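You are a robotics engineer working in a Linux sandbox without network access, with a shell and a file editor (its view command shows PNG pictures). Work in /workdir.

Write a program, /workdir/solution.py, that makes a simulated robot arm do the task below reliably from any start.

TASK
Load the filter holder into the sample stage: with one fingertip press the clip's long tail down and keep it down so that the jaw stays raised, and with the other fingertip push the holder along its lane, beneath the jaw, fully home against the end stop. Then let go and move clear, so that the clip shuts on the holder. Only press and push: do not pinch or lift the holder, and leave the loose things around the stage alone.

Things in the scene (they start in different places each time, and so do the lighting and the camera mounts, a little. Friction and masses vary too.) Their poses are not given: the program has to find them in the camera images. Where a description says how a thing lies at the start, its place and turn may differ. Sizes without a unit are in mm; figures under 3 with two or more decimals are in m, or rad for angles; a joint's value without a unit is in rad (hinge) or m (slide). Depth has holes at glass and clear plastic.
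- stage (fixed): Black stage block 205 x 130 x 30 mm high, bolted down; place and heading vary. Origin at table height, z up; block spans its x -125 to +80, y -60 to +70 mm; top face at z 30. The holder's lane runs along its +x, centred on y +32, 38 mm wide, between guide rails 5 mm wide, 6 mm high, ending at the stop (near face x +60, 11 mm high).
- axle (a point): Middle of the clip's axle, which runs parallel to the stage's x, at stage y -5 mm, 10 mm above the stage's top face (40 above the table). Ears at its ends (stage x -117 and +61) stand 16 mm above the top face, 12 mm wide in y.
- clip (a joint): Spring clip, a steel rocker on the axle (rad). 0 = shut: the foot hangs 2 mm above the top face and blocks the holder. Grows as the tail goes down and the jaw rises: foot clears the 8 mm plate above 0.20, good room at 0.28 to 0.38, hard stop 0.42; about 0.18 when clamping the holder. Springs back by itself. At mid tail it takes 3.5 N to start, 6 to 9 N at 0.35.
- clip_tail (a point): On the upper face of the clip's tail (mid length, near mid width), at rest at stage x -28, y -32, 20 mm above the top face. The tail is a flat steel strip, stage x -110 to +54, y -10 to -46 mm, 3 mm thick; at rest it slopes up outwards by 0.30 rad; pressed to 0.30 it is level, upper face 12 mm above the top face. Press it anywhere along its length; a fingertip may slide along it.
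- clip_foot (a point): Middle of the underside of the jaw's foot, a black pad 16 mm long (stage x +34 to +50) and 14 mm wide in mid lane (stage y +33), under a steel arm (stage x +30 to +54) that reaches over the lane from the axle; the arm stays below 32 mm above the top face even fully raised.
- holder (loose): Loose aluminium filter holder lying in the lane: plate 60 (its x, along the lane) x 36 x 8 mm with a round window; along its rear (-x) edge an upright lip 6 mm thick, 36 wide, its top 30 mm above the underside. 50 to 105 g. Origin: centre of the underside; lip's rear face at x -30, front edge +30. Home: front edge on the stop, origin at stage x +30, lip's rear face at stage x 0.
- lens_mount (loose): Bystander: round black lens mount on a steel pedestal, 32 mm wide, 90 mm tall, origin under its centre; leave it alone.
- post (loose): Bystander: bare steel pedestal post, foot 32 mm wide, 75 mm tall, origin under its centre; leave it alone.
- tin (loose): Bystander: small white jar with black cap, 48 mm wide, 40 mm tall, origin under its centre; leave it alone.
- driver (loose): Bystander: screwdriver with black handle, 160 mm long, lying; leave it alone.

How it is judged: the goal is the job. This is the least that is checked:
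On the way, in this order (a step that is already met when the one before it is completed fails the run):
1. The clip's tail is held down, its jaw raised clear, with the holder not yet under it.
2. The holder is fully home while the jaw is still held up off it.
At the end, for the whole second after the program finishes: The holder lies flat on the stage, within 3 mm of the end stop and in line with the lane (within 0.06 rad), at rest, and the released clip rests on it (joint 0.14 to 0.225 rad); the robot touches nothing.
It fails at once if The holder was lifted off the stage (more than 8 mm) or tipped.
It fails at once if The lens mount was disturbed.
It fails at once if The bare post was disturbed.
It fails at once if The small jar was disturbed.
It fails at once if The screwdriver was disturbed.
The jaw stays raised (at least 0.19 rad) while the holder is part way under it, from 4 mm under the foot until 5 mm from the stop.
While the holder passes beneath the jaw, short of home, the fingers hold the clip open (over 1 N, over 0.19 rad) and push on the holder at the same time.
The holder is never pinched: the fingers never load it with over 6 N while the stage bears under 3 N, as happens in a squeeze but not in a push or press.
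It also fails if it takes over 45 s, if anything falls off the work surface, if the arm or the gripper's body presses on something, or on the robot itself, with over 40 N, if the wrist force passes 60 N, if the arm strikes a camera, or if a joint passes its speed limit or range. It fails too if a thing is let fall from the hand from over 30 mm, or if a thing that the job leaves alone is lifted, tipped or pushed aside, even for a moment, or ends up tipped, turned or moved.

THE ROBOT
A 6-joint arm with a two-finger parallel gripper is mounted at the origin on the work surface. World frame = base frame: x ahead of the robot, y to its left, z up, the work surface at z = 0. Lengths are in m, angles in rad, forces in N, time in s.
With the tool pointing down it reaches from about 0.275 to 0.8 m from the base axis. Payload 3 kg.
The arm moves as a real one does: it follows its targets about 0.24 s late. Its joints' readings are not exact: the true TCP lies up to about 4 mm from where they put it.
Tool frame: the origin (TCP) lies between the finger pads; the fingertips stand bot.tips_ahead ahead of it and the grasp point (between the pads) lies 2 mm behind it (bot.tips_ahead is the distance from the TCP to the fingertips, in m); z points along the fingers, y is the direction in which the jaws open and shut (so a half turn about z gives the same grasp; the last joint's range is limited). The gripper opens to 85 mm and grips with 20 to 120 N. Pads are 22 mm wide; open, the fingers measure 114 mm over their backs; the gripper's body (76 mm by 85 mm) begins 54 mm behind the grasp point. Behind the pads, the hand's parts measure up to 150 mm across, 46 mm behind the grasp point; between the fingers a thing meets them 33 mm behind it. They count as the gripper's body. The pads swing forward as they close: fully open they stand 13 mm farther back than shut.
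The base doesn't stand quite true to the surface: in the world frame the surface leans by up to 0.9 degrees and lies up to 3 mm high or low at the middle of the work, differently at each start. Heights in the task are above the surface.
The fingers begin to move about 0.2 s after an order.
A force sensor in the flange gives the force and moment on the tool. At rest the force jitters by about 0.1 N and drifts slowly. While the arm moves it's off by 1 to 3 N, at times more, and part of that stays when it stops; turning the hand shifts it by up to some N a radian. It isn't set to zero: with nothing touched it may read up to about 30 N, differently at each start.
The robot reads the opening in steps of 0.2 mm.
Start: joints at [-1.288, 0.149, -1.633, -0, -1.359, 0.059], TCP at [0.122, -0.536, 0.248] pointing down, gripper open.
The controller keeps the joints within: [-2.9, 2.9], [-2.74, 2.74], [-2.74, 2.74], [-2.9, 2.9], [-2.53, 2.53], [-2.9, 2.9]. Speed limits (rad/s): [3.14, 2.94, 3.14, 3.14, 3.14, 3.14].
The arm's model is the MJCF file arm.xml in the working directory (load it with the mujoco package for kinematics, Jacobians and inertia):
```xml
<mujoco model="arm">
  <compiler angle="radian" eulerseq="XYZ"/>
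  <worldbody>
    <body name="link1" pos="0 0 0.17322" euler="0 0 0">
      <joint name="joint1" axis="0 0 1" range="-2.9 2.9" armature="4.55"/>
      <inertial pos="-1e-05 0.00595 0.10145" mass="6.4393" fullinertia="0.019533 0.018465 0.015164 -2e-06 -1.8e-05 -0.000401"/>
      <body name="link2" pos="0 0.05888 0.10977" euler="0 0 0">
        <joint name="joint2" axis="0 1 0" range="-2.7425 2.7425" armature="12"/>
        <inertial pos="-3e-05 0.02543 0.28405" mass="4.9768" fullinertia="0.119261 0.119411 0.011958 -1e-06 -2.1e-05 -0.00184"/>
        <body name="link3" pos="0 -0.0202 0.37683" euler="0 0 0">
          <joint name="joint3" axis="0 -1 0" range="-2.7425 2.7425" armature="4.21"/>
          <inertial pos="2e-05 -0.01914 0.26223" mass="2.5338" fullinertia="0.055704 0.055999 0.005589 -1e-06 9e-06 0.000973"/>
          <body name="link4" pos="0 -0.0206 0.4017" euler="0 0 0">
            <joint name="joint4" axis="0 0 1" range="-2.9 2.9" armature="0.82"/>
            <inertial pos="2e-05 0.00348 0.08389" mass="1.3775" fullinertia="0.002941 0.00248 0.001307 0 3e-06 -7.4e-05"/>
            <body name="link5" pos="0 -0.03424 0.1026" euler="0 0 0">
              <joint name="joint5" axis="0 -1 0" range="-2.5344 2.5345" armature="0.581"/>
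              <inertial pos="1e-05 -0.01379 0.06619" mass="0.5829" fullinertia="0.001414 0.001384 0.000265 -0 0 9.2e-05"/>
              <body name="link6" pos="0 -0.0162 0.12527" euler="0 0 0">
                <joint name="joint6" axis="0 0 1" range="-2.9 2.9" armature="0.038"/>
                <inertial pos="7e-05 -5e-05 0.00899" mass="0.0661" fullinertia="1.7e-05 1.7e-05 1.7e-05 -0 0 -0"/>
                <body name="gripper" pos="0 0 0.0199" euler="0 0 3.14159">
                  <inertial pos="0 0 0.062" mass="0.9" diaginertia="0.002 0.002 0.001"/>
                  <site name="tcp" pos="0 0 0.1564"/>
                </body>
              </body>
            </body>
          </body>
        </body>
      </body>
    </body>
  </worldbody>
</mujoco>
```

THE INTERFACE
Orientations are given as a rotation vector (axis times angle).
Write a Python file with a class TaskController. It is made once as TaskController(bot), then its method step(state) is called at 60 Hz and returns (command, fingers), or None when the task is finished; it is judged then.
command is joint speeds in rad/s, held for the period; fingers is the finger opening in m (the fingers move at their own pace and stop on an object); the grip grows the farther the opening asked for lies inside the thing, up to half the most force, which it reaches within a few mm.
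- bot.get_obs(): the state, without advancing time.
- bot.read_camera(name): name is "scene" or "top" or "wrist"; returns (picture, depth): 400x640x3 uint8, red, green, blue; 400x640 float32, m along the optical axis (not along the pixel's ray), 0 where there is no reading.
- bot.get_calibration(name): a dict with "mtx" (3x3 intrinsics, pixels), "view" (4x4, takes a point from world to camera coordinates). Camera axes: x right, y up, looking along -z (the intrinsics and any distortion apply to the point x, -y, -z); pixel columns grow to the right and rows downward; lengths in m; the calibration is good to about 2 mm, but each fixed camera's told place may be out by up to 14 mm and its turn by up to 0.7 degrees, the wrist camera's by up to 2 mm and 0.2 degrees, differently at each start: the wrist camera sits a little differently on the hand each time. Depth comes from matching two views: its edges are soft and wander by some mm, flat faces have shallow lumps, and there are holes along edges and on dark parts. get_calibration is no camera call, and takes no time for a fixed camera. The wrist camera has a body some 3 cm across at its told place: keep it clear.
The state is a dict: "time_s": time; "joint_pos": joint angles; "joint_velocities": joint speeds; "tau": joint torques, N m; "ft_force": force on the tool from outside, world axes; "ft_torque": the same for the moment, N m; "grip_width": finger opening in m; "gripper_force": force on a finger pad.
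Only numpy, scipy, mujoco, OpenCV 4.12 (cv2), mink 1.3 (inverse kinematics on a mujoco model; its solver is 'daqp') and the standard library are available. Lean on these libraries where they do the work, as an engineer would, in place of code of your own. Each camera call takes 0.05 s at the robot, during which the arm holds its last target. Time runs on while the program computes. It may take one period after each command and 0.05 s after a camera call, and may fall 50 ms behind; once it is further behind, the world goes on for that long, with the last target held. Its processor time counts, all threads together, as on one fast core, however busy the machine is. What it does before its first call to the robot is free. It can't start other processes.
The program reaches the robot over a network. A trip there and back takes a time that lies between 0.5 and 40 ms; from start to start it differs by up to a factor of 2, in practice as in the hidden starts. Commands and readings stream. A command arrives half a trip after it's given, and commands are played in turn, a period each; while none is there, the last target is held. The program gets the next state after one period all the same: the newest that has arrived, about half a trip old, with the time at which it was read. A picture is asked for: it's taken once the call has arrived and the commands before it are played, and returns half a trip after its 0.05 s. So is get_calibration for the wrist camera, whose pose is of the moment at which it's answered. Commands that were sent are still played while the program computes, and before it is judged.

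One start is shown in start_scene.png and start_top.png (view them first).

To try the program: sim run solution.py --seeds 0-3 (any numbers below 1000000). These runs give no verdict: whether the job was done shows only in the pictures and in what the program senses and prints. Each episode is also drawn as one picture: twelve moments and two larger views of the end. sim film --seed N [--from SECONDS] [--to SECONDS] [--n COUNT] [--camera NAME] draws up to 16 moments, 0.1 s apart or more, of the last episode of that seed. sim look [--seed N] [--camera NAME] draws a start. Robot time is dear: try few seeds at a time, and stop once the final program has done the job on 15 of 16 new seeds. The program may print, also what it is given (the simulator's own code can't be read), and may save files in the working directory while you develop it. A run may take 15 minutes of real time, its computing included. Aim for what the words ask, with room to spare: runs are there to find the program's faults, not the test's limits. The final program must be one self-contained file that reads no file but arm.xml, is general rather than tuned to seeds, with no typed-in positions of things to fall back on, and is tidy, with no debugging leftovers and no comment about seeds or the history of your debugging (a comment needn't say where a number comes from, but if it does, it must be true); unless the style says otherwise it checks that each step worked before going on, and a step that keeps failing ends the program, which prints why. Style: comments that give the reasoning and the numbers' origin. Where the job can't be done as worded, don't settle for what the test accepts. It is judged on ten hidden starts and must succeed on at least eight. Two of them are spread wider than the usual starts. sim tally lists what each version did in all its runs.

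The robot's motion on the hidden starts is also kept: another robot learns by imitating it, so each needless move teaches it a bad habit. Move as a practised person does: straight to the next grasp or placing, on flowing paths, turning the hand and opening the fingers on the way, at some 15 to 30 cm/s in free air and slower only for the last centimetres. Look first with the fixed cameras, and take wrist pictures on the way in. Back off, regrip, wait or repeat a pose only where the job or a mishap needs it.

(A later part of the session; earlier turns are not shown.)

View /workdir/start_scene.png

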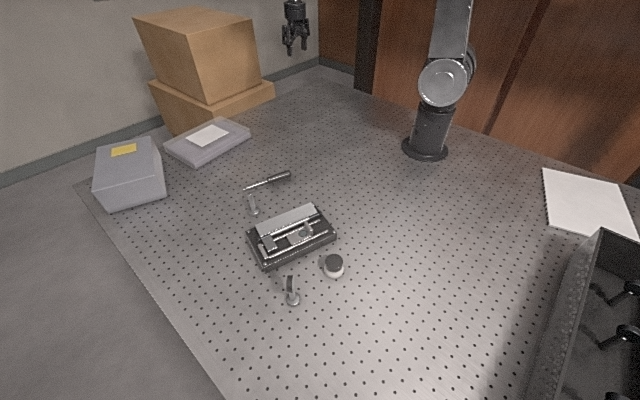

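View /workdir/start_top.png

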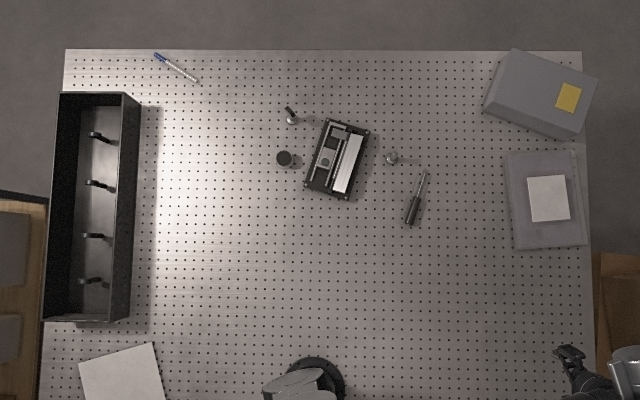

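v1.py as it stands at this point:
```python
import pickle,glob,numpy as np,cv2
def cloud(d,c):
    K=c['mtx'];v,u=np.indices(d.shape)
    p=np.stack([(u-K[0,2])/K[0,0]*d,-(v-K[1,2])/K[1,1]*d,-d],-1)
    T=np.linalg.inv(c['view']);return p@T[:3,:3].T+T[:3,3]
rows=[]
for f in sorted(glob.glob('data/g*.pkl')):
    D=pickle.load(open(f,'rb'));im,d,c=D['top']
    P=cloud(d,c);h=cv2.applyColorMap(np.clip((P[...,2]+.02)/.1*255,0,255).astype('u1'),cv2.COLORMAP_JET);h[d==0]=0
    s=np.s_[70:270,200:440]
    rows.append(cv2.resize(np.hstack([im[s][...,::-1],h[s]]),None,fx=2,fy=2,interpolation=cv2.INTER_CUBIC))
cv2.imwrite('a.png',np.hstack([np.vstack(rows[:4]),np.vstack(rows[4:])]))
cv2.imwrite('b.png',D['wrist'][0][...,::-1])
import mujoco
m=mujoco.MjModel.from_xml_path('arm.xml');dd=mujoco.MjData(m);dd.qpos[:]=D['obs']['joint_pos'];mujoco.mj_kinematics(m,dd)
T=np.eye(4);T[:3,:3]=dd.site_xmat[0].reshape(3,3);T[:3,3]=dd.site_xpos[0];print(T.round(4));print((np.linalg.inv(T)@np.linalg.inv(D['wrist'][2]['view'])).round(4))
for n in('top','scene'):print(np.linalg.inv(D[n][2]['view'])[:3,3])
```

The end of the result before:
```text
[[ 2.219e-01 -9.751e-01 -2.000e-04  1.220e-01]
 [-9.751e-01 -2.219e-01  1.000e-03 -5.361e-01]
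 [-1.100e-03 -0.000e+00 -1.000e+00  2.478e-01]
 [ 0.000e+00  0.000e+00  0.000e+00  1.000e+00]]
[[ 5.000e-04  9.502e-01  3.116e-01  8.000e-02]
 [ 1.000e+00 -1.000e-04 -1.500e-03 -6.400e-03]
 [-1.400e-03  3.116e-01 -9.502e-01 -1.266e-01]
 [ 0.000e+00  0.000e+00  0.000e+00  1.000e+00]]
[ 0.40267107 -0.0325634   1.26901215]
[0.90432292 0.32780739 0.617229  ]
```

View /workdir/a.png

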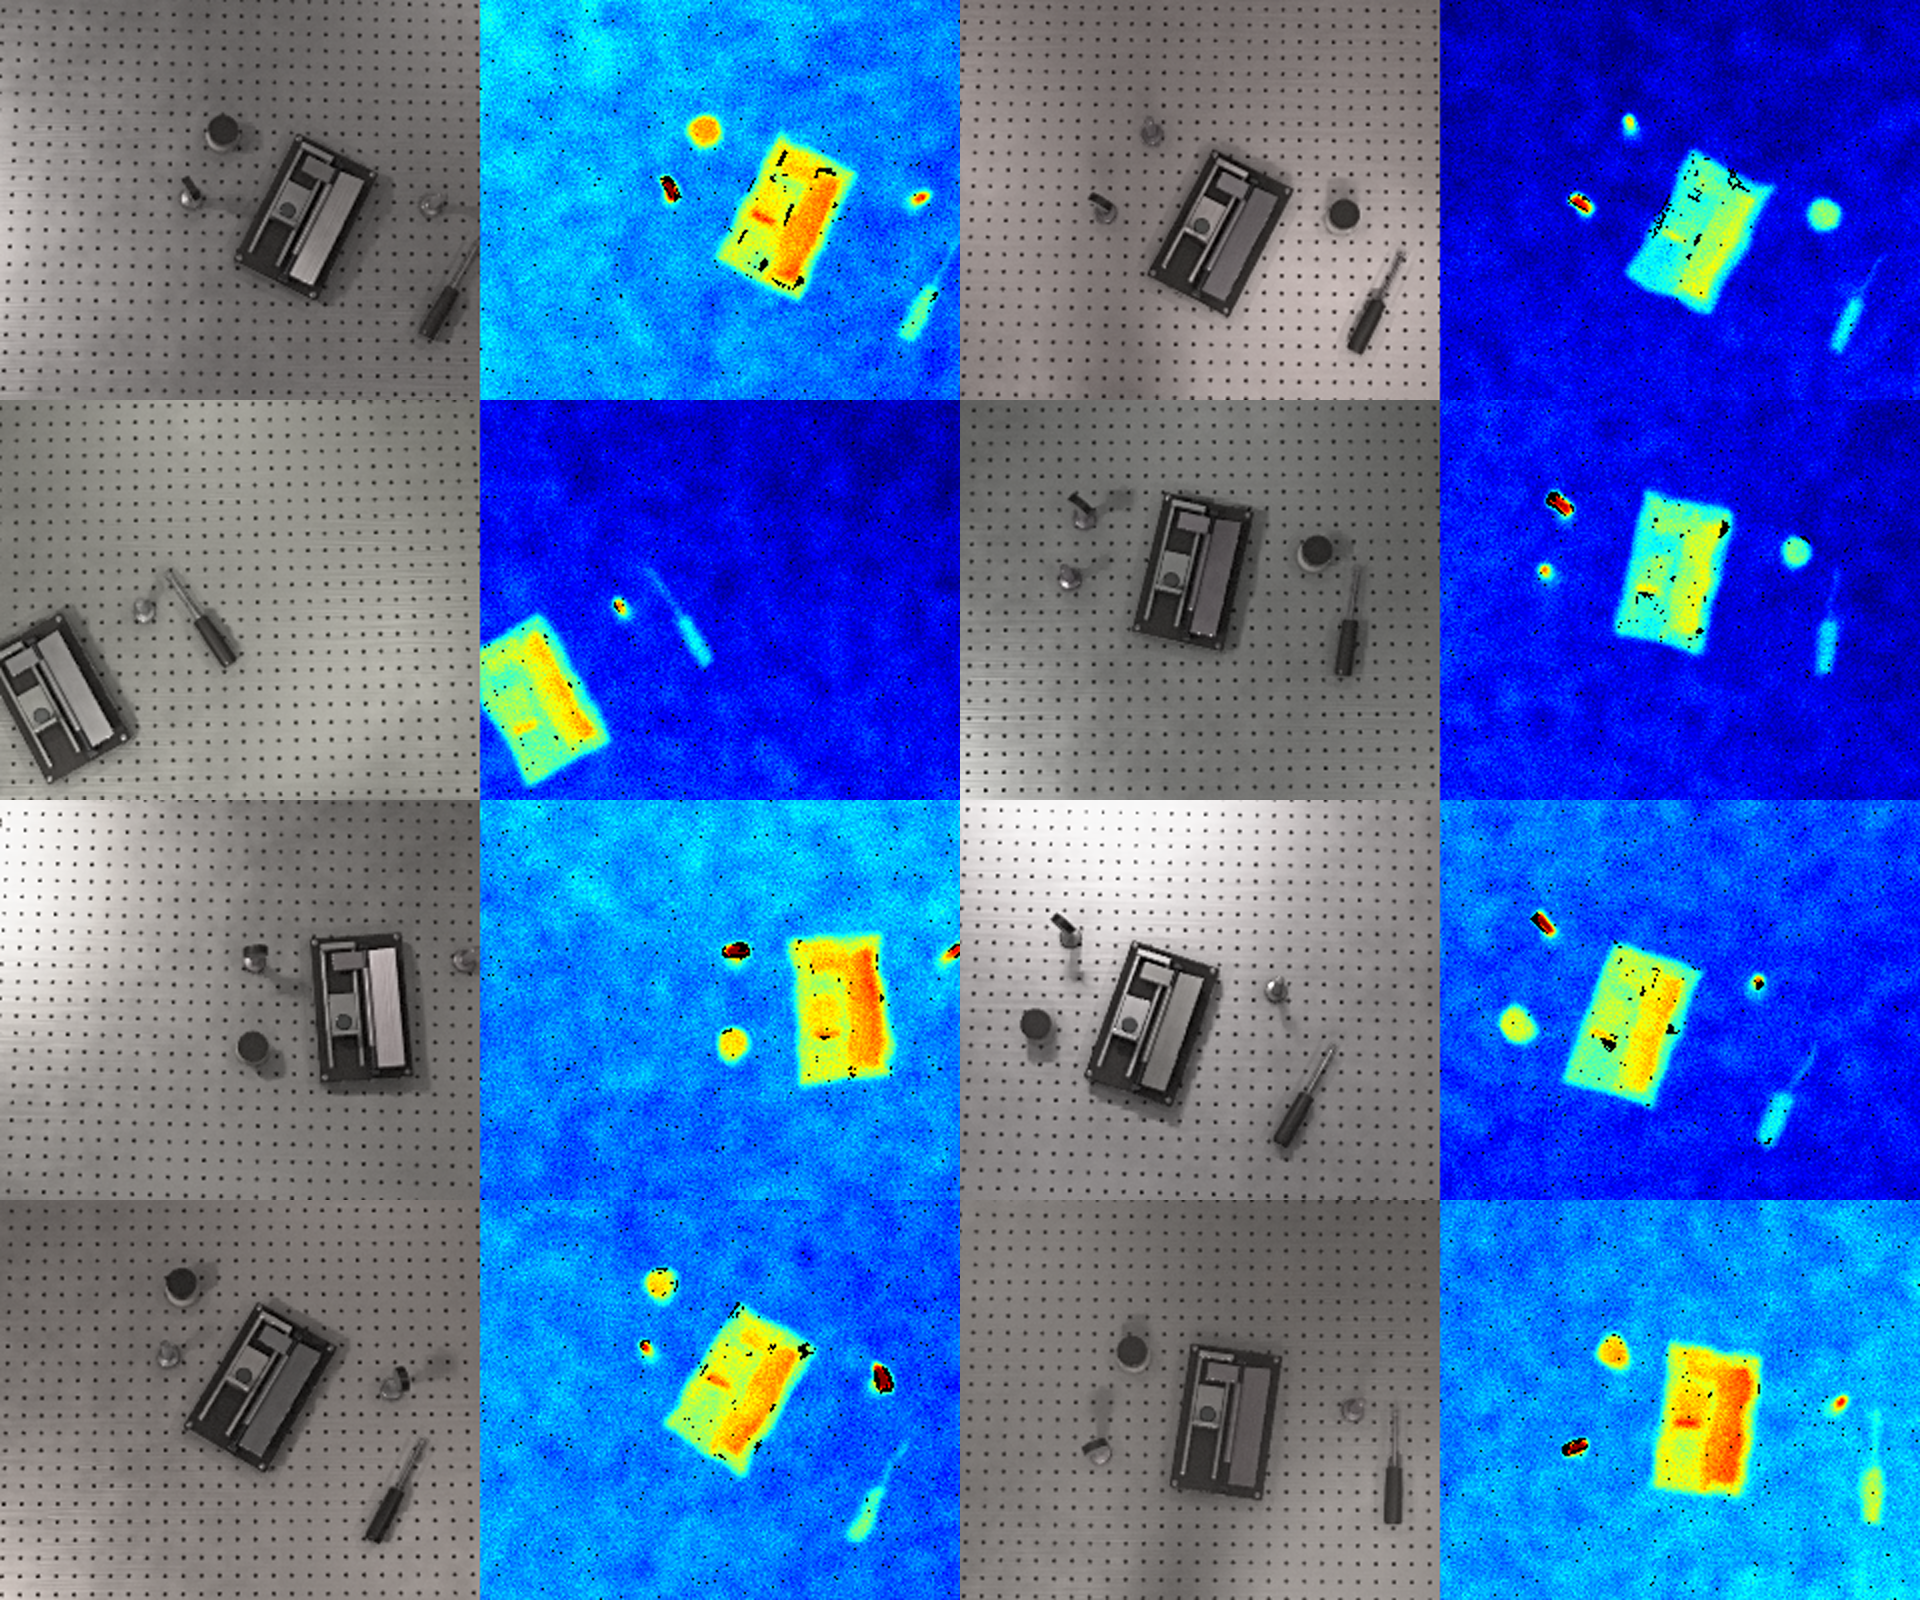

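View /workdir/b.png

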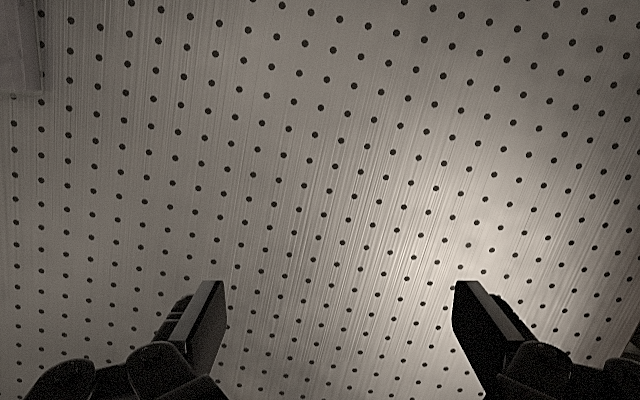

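```bash
cd /workdir; cat > base.py <<'E'
import cv2
import mink
import mujoco
import numpy as np
from scipy.interpolate import BSpline
from scipy.optimize import least_squares
from scipy.spatial.transform import Rotation

DT=1/60
def unproject(depth, K, cam, step=1):
    v, u = np.mgrid[0:depth.shape[0]:step, 0:depth.shape[1]:step]
    d = depth[::step, ::step]
    ok = d > 0
    u, v, d = u[ok], v[ok], d[ok]
    p = np.stack([(u - K[0, 2]) / K[0, 0] * d, (K[1, 2] - v) / K[1, 1] * d, -d], 1)
    return p @ cam[:3, :3].T + cam[:3, 3]
def fit_plane(p, bands):
    A = np.c_[p[:, :2], np.ones(len(p))]
    c = np.array([0, 0, np.median(p[:, 2])])
    for b in bands:
        near = np.abs(A @ c - p[:, 2]) < b
        c = np.linalg.lstsq(A[near], p[near, 2], rcond=None)[0]
    return c
def coarse(depth, cal):
    p = unproject(depth, cal['mtx'], np.linalg.inv(cal['view']))
    p = p[(np.hypot(p[:,0],p[:,1])<.9)&(p[:,0]>.1)&(p[:,2]>-.05)]
    c = fit_plane(p[::20], (.02,.008,.005))
    h = p[:,2]-p[:,:2]@c[:2]-c[2]
    cell=.005
    ij=((p[:,:2]+.9)/cell).astype(int)
    m=np.zeros((360,360),'u1'); s=(h>.016)&(h<.065); m[ij[s,1],ij[s,0]]=1
    m=cv2.morphologyEx(m,cv2.MORPH_CLOSE,np.ones((3,3),'u1'))
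    m=cv2.morphologyEx(m,cv2.MORPH_OPEN,np.ones((11,11),'u1'))
    best=None
    for k in cv2.findContours(m,cv2.RETR_EXTERNAL,cv2.CHAIN_APPROX_SIMPLE)[0]:
        (x,y),(a,b),t=cv2.minAreaRect(k)
        if a<b:a,b,t=b,a,t+90
        e=abs(a*cell-.205)+abs(b*cell-.13)
        if best is None or e<best[0]:best=e,np.array([x+.5,y+.5])*cell-.9,np.radians((t+90)%180-90)
    e,xy,t=best
    R=Rotation.from_euler('z',t).as_matrix()
    return np.r_[xy,0]-R@[-.0225,.005,0],t,e
E
cat base.py > hover.py; cat >> hover.py <<'E'
import pickle,time
class TaskController:
    def __init__(s,bot):
        s.bot=bot; s.m=mujoco.MjModel.from_xml_path('arm.xml'); s.cfg=mink.Configuration(s.m)
        s.task=mink.FrameTask('tcp','site',1.,.3); s.log=[]; s.pics=[]; s.w=.085; s.g=s.run()
    def step(s,st):
        s.st=st; v=next(s.g,None)
        if v is None:
            pickle.dump(dict(log=s.log,pics=s.pics,top=s.top,co=s.co),open('data/h%d.pkl'%time.time_ns(),'wb'));return None
        s.log.append((st,s.cfg.q.copy())); return v,s.w
    def to(s,p,yaw):
        R=Rotation.from_euler('xz',[np.pi,yaw]).as_matrix()
        s.task.set_target(mink.SE3.from_rotation_and_translation(mink.SO3.from_matrix(R),p))
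        v=mink.solve_ik(s.cfg,[s.task],DT,'daqp',damping=1e-6); s.cfg.integrate_inplace(v,DT); return v
    def mv(s,p,y,T):
        n=int(T*60)
        for i in range(1,n+1):
            u=i/n;u=u**3*(10-15*u+6*u*u); yield s.to(s.p+(p-s.p)*u,s.y+(y-s.y)*u)
        s.p,s.y=p,y
    def pic(s):
        t0=s.bot.get_obs(); r=s.bot.read_camera('wrist'); t1=s.bot.get_obs(); c=s.bot.get_calibration('wrist'); t2=s.bot.get_obs()
        s.pics.append((r,c,t0,t1,t2,s.st)); print(s.st['time_s'],t0['time_s'],t1['time_s'],t2['time_s'])
    def run(s):
        s.top=s.bot.read_camera('top')+(s.bot.get_calibration('top'),)
        o,t,e=s.co=coarse(*s.top[1:]); print(s.co)
        s.cfg.update(s.st['joint_pos']); T=s.cfg.get_transform_frame_to_world('tcp','site').as_matrix()
        s.p=T[:3,3]; s.y=np.arctan2(T[1,0],T[0,0]); R=Rotation.from_euler('z',t).as_matrix()
        s.w=.06
        yield from s.mv(o+R@[-.07,0,.19],t,3); yield from s.mv(s.p,t,.7); s.pic()
        yield from s.mv(o+R@[-.08,0,.16],t,.4); s.pic()
        yield from s.mv(o+R@[-.09,0,.125],t,.6); yield from s.mv(s.p,t,.7); s.pic()
        for i in range(20): yield s.to(s.p+R@[.0005*(i+1),0,0],t)
        for i in range(40): yield np.zeros(6)
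E
sim run hover.py --seeds 0-3
cat > v2.py <<'E'
import pickle,glob,numpy as np,cv2
from v1 import cloud
rows=[]
for f in sorted(glob.glob('data/h*.pkl')):
    D=pickle.load(open(f,'rb'));r=[]
    for k in (0,2):
        (im,d),c=D['pics'][k][:2]
        P=cloud(d,c);h=cv2.applyColorMap(np.clip((P[...,2]+.01)/.08*255,0,255).astype('u1'),cv2.COLORMAP_JET);h[d==0]=0
        r+=[im[:,80:560,::-1],h[:,80:560]]
    rows.append(np.hstack(r))
cv2.imwrite('a.png',np.vstack(rows))
E
python3 v2.py >/dev/null
```

View /workdir/a.png

```text
seed 0: ran (7.98 s, 0.08 s of it while the program computed)
  peaks (forces smoothed over 0.04 s; joint_speed as a share of its limit): {'wrist_N': 0.89, 'joint_speed': 0.28}
  printed:
    (array([ 0.64848595, -0.08542233,  0.        ]), np.float64(-0.5404193676222666), 0.01657209396362308)
    3.8333 3.8333 3.8833 3.8833
    4.2833 4.2833 4.3333 4.3333
    5.6333 5.6333 5.6833 5.6833
seed 1: ran (7.95 s, 0.05 s of it while the program computed)
  peaks (forces smoothed over 0.04 s; joint_speed as a share of its limit): {'wrist_N': 1.02, 'joint_speed': 0.49}
  printed:
    (array([0.49046414, 0.25129898, 0.        ]), np.float64(0.5028432299056845), 0.012419633865356466)
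    3.8 3.8 3.85 3.85
    4.25 4.25 4.3 4.3
    5.6 5.6 5.65 5.65
seed 2: ran (7.9 s)
  peaks (forces smoothed over 0.04 s; joint_speed as a share of its limit): {'wrist_N': 0.95, 'joint_speed': 0.25}
  printed:
    (array([ 0.6192639 , -0.14481013,  0.        ]), np.float64(-0.3906070355044124), 0.01066641807556154)
    3.75 3.75 3.8 3.8
    4.2 4.2 4.25 4.25
    5.55 5.55 5.6 5.6
seed 3: ran (7.9 s)
  peaks (forces smoothed over 0.04 s; joint_speed as a share of its limit): {'wrist_N': 0.99, 'joint_speed': 0.21}
  printed:
    (array([ 0.605 , -0.1975,  0.    ]), np.float64(0.0), 0.004999999999999977)
    3.75 3.75 3.8 3.8
    4.2 4.2 4.25 4.25
    5.55 5.55 5.6 5.6
seed 0 drawn, picture: /workdir/pics/film_12_0.png
seed 1 drawn, picture: /workdir/pics/film_12_1.png
seed 2 drawn, picture: /workdir/pics/film_12_2.png
seed 3 drawn, picture: /workdir/pics/film_12_3.png
4 run
```

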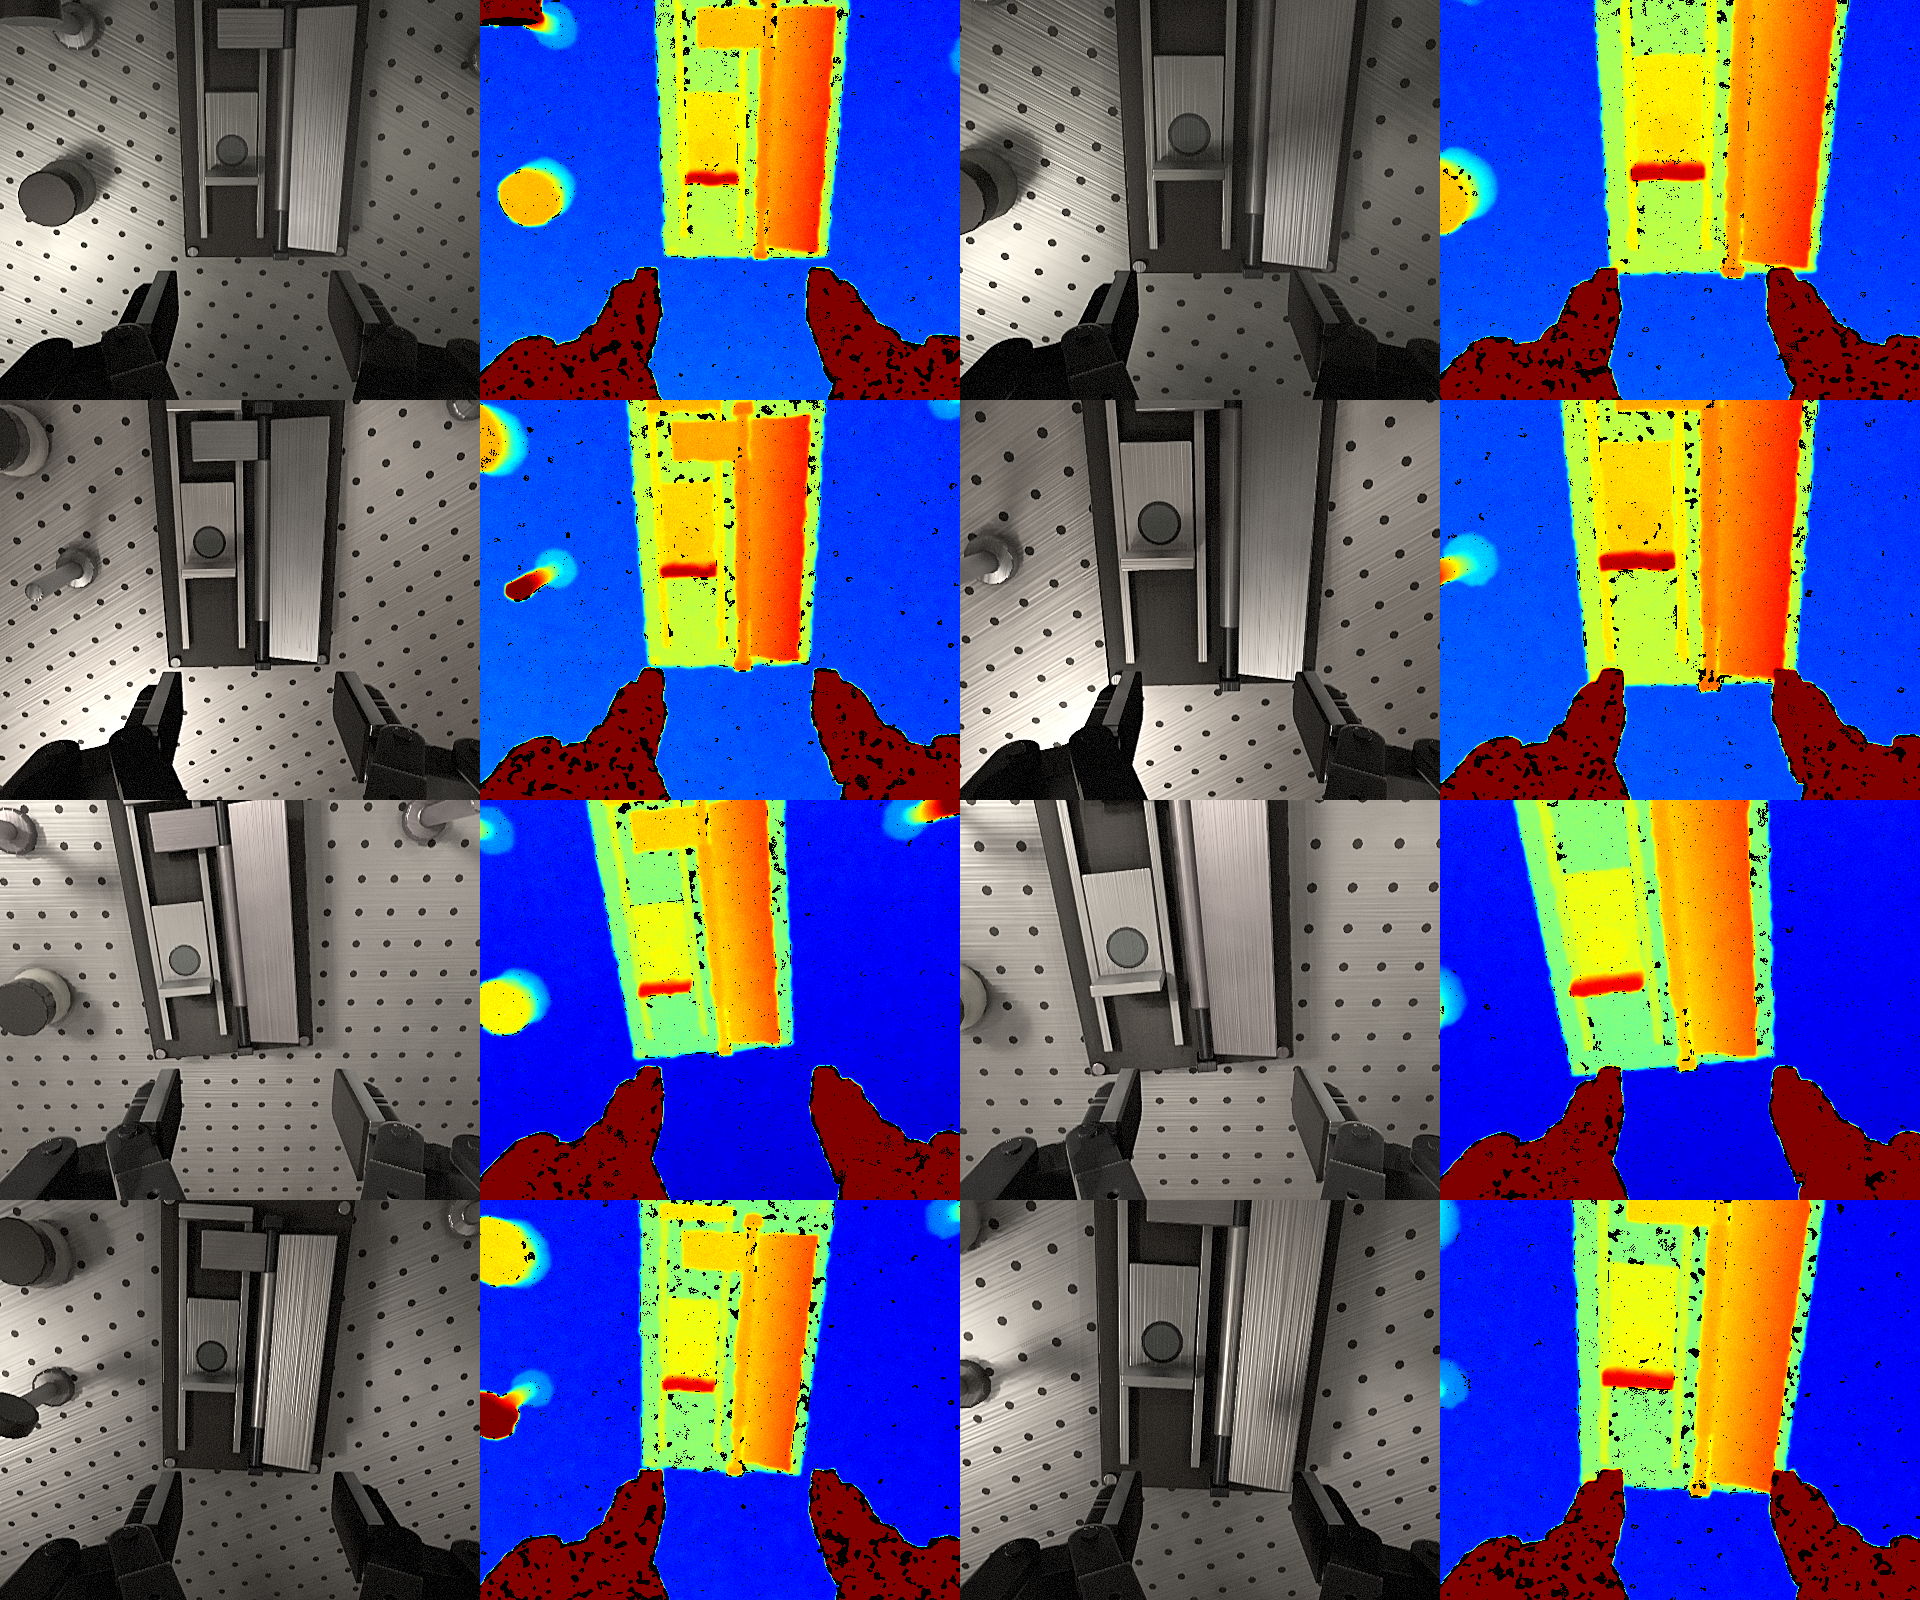

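```bash
cd /workdir; cat > geo.py <<'E'
from base import *
from scipy.ndimage import gaussian_filter, map_coordinates
def model(cell,blur):
    x,y=np.meshgrid(np.arange(-160,120,cell)+cell/2,np.arange(-90,100,cell)+cell/2,indexing='ij');h=np.zeros_like(x,float)
    for x0,x1,y0,y1,z in [(-125,80,-60,70,30),(-105,60,8,13,36),(-105,60,51,56,36),(60,68,8,56,41),(-117,61,-9,-1,44),(30,54,-5,40,44),(-110,54,-44,-10,50+(-32-y)*np.tan(.3))]:
        h=np.where((x>x0)&(x<x1)&(y>y0)&(y<y1),z,h)
    return gaussian_filter(h,blur/cell)/1000
def loc(p,s):
    return (p-[s[0],s[1],s[3]])@Rotation.from_euler('z',s[2]).as_matrix()
def fit(p,s,cell,blur):
    M=model(cell,blur);q=loc(p,s)
    k=(q[:,0]>-.145)&(q[:,0]<.1)&(q[:,1]>-.08)&(q[:,1]<.09)&(q[:,2]<.07)&~((np.abs(q[:,1]-.032)<.019)&(q[:,0]>-.1)&(q[:,0]<.03));p=p[k]
    def r(s):
        q=loc(p,s);return q[:,2]-map_coordinates(M,[(q[:,0]*1000+160)/cell-.5,(q[:,1]*1000+90)/cell-.5],order=1,mode='nearest')
    return least_squares(r,s,loss='soft_l1',f_scale=.002,x_scale=[1,1,10,1]).x
E
cat > v3.py <<'E'
import pickle,glob
from geo import *
import matplotlib; matplotlib.use('Agg'); import matplotlib.pyplot as plt
from scipy.stats import binned_statistic_2d as b2
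m=mujoco.MjModel.from_xml_path('arm.xml');dd=mujoco.MjData(m)
def fk(q): dd.qpos[:]=q;mujoco.mj_kinematics(m,dd);T=np.eye(4);T[:3,:3]=dd.site_xmat[0].reshape(3,3);T[:3,3]=dd.site_xpos[0];return T
np.set_printoptions(precision=2,suppress=True,linewidth=150)
fig,ax=plt.subplots(3,4,figsize=(22,15));Q=[]
for i,f in enumerate(sorted(glob.glob('data/h*.pkl'))):
    D=pickle.load(open(f,'rb'));o,t,_=D['co']
    for k in range(3):
        (im,d),c=D['pics'][k][:2];p=unproject(d,c['mtx'],np.linalg.inv(c['view']))
        T=fk(D['pics'][k][3]['joint_pos']);pt=(p-T[:3,3])@T[:3,:3]; fg=pt[(pt[:,2]<.03)&(pt[:,2]>-.01)&(abs(pt[:,0])<.02)]
        pl=fit_plane(p[p[:,2]<.015][::10],(.01,.003,.002));p[:,2]-=p[:,:2]@pl[:2]+pl[2]
        s=np.r_[o[:2],t,0]
        for b in(5,1.5):s=fit(p[::7],s,1,b)
        print(i,k,s*1000,pl[:2]*1000,(pl[:2]@s[:2]+pl[2])*1000,(np.linalg.inv(T)@np.linalg.inv(c['view']))[:3,3]*1000)
        q=loc(p,s)*1000
        if k==0:Q.append(q)
    L=D['log'];tt=np.array([l[0]['time_s'] for l in L]);a=np.array([fk(l[0]['joint_pos'])[:3,3] for l in L]);b=np.array([fk(l[1])[:3,3] for l in L]);F=np.array([l[0]['ft_force'] for l in L])
    ax[0,i].plot(tt[-70:],(a-b[-1])[-70:]*1000,'.-');ax[0,i].plot(tt[-70:],(b-b[-1])[-70:]*1000);ax[0,i].grid()
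    ax[1,i].plot(tt,F-F[0]);ax[1,i].grid()
    if i<3:
        q=Q[-1];ax[2,i].imshow(b2(q[:,0],q[:,1],q[:,2],'mean',[np.arange(-140,95,1.5),np.arange(-75,85,1.5)])[0],vmin=25,vmax=62,cmap='turbo',origin='lower',extent=[-75,85,-140,95])
q=np.vstack(Q)[::3];k=(abs(q[:,1]-32)<5)&(abs(q[:,0])<140);ax[2,3].plot(q[k,0],q[k,2],',');k=(abs(q[:,0]-42)<6)&(abs(q[:,1])<80);ax[2,3].plot(q[k,1],q[k,2]+40,',');ax[2,3].grid()
plt.tight_layout();plt.savefig('a.png',dpi=90)
E
python3 v3.py
```

View /workdir/a.png

```text
Traceback (most recent call last):
  File "/workdir/v3.py", line 3, in <module>
    import matplotlib; matplotlib.use('Agg'); import matplotlib.pyplot as plt
    ^^^^^^^^^^^^^^^^^
ModuleNotFoundError: No module named 'matplotlib'
```

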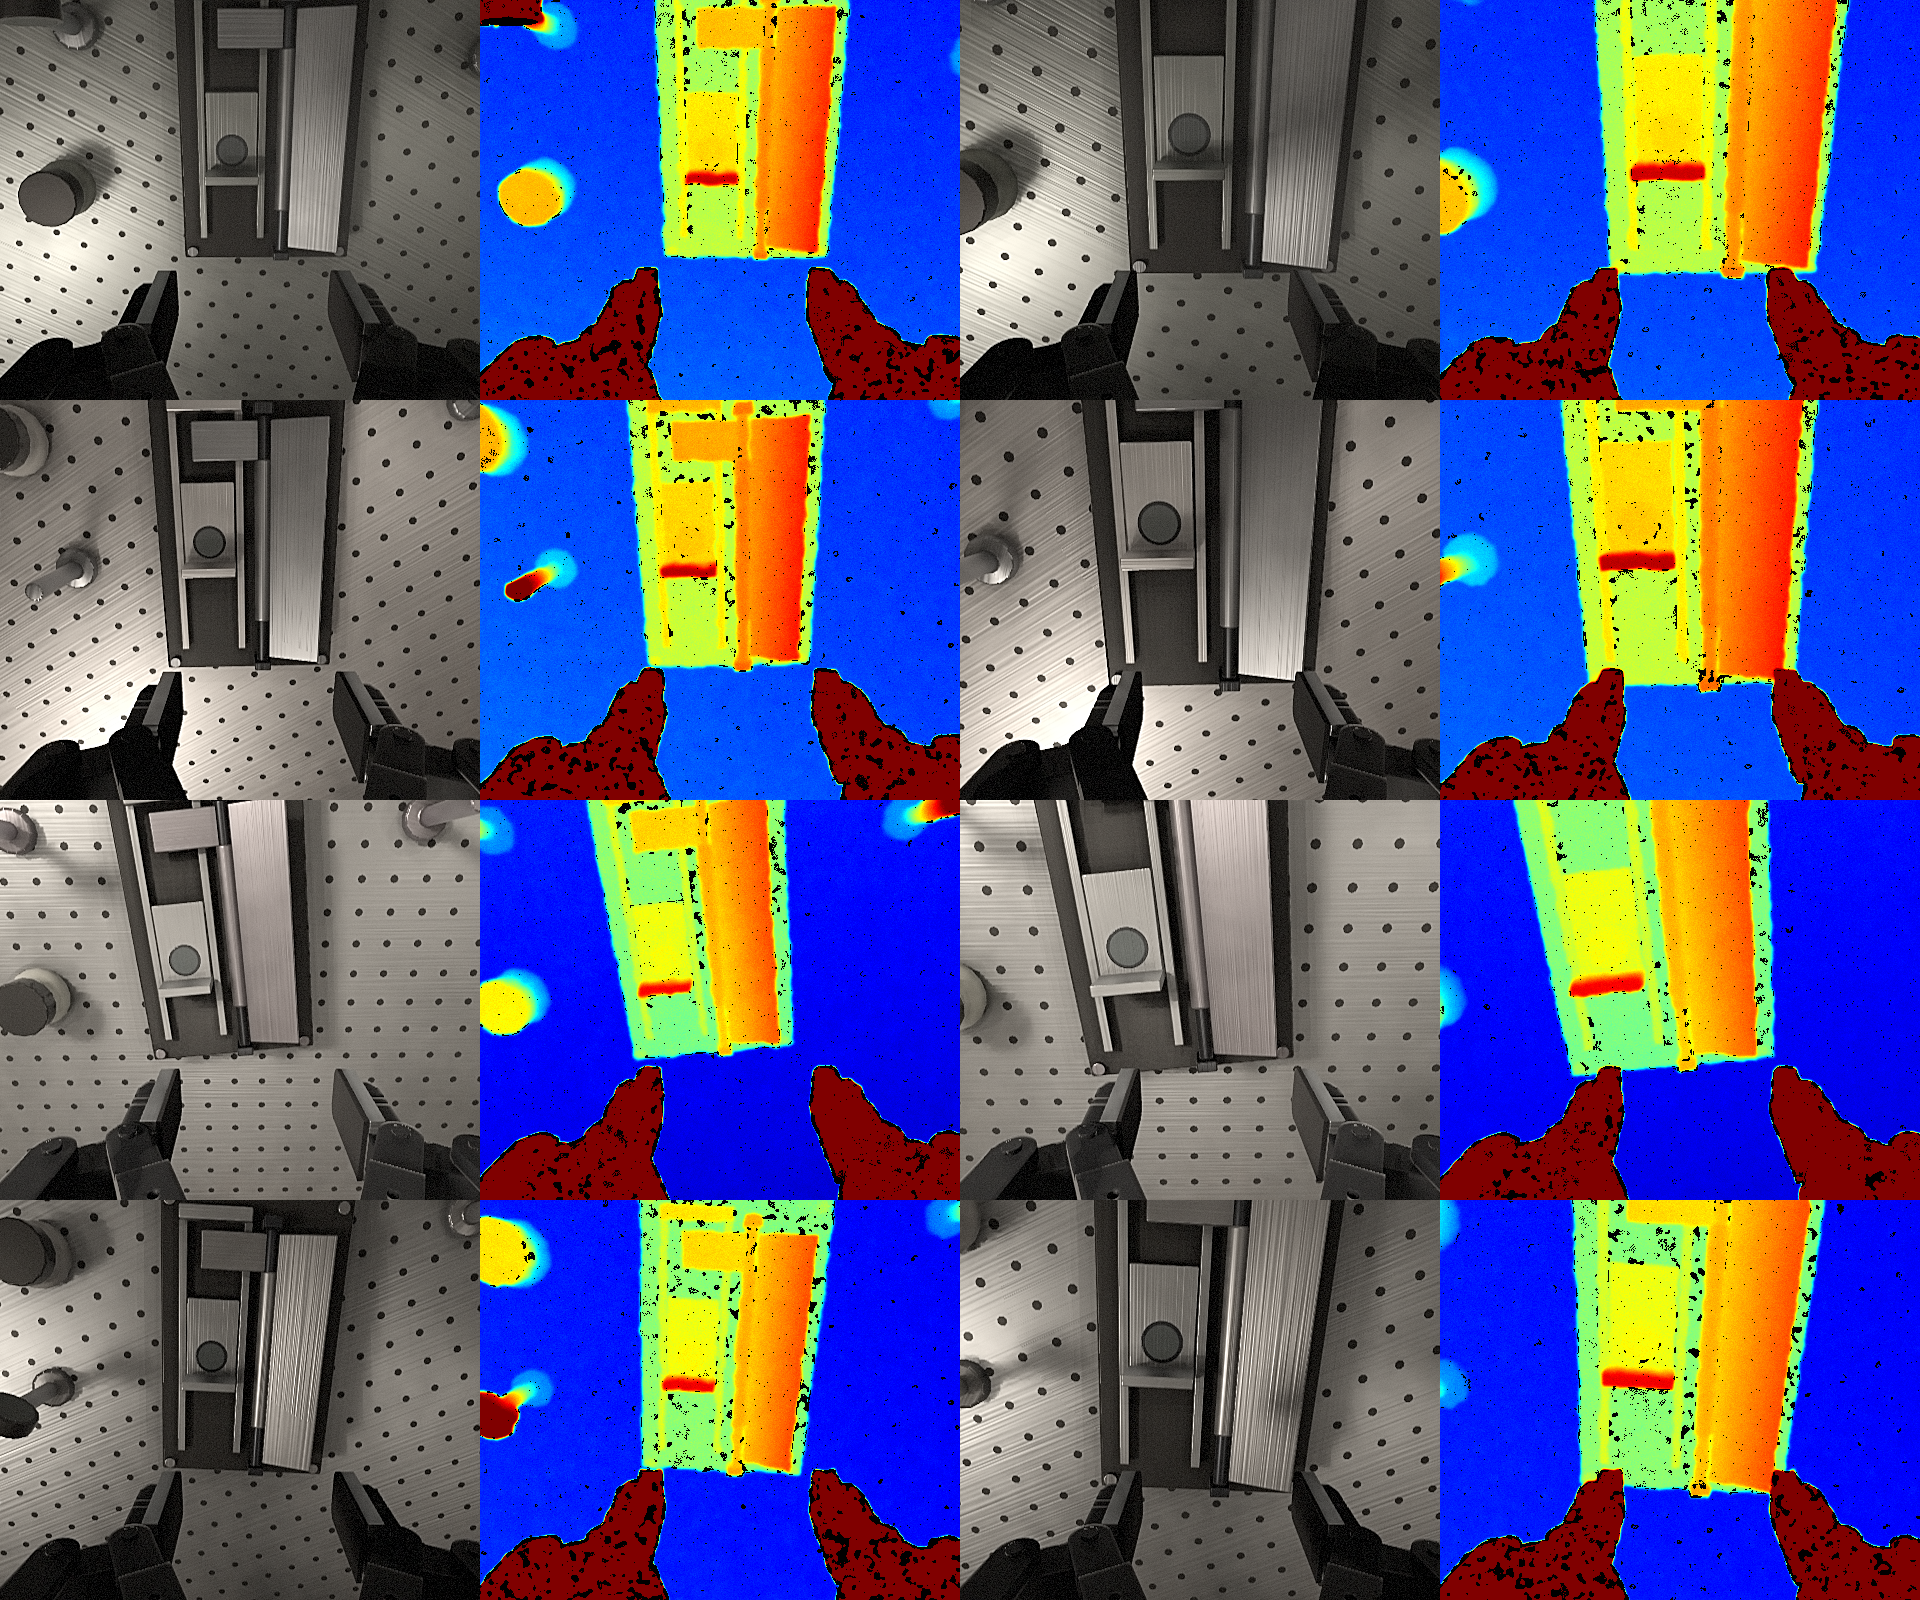

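```bash
cd /workdir; cat > plt.py <<'E'
import numpy as np,cv2
C=[(0,0,220),(0,150,0),(220,0,0),(0,160,220),(200,0,200),(150,150,0)]
def plot(series,title='',W=480,H=360,dots=False):
    im=np.full((H,W,3),255,'u1');X=np.concatenate([s[0] for s in series]);Y=np.concatenate([s[1] for s in series])
    x0,x1,y0,y1=X.min(),X.max(),Y.min(),Y.max()+1e-9
    fx=lambda x:30+(x-x0)/(x1-x0)*(W-40);fy=lambda y:H-20-(y-y0)/(y1-y0)*(H-40)
    def ticks(a,b):
        s=10**np.floor(np.log10((b-a)/6));s*=min(k for k in(1,2,5,10) if (b-a)/s/k<13);return np.arange(np.ceil(a/s)*s,b,s)
    for t in ticks(x0,x1):cv2.line(im,(int(fx(t)),0),(int(fx(t)),H),(220,)*3);cv2.putText(im,'%g'%round(t,4),(int(fx(t))-8,H-5),0,.35,(0,0,0))
    for t in ticks(y0,y1):cv2.line(im,(0,int(fy(t))),(W,int(fy(t))),(220,)*3);cv2.putText(im,'%g'%round(t,4),(0,int(fy(t))),0,.35,(0,0,0))
    for (x,y),c in zip(series,C*5):
        P=np.c_[fx(x),fy(y)].astype('i4')
        if dots: im[P[:,1],P[:,0]]=c
        else: cv2.polylines(im,[P],False,c,1,cv2.LINE_AA)
    cv2.putText(im,title,(40,14),0,.45,(0,0,0));return im
E
python3 - <<'E'
s=open('v3.py').read()
s=s.replace("import matplotlib; matplotlib.use('Agg'); import matplotlib.pyplot as plt","from plt import plot").replace("fig,ax=plt.subplots(3,4,figsize=(22,15));","cols=[];")
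s=s[:s.index("    ax[0,i].plot")]+'''    q=Q[-1];h=b2(q[:,0],q[:,1],q[:,2],'mean',[np.arange(-140,101,1.5),np.arange(-80,81,1.5)])[0]
    h=cv2.resize(cv2.applyColorMap(np.clip((np.nan_to_num(h)-25)/37*255,0,255).astype('u1'),cv2.COLORMAP_TURBO)[::-1,::-1],(480,720),interpolation=0)
    cols.append(np.vstack([plot([(tt[-70:],(z-b[-1])[-70:,j]*1000) for z in(a,b) for j in range(3)]),plot([(tt,(F-F[0])[:,j]) for j in range(3)]),h]))
q=np.vstack(Q);k=(abs(q[:,1]-32)<5)&(abs(q[:,0])<135);A=plot([(q[k,0],q[k,2])],W=960,dots=True);k=(abs(q[:,0]-42)<6)&(abs(q[:,1])<80);B=plot([(q[k,1],q[k,2])],W=960,dots=True)
cv2.imwrite('a.png',np.vstack([np.hstack(cols),np.hstack([A,B])]))
'''
open('v3.py','w').write(s)
E
python3 v3.py
```

View /workdir/a.png

```text
0 0 [499.02 232.65 502.51   0.36] [-13.98  -2.87] 3.669907491459453 [  80.03   -6.35 -126.56]
0 1 [496.21 230.98 503.82   0.39] [-16.67  -4.46] -2.341608731089892 [  80.03   -6.35 -126.55]
0 2 [497.36 231.96 501.75   0.5 ] [-13.89  -2.68] 3.3013069626941123 [  80.03   -6.35 -126.56]
1 0 [ 638.51  -84.82 -521.64    0.36] [-1.51 10.01] 5.108315624482671 [  80.03   -6.35 -126.56]
1 1 [ 636.11  -84.08 -520.41    0.42] [-3.42 10.08] -0.7870452386119263 [  80.03   -6.35 -126.56]
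1 2 [ 638.6   -84.85 -524.62    0.47] [-1.49 10.1 ] 4.995058525805245 [  80.03   -6.35 -126.56]
2 0 [ 605.04 -179.86   99.56    0.47] [12.36  4.09] 1.082057804402425 [  80.03   -6.35 -126.56]
2 1 [ 601.93 -179.04  100.39    0.47] [9.17 4.96] -4.897614693094738 [  80.03   -6.35 -126.56]
2 2 [ 603.76 -179.92  101.52    0.56] [12.29  4.19] 1.0439827500184855 [  80.03   -6.35 -126.56]
3 0 [ 602.18 -145.8  -441.28    0.53] [-0.04  7.64] 0.8887298955487595 [  80.03   -6.35 -126.55]
3 1 [ 599.14 -144.93 -440.79    0.53] [-3.03  8.04] -5.109314788902502 [  80.03   -6.35 -126.56]
3 2 [ 602.13 -145.51 -444.32    0.57] [-0.06  7.63] 0.6947910621910787 [  80.03   -6.35 -126.55]
```

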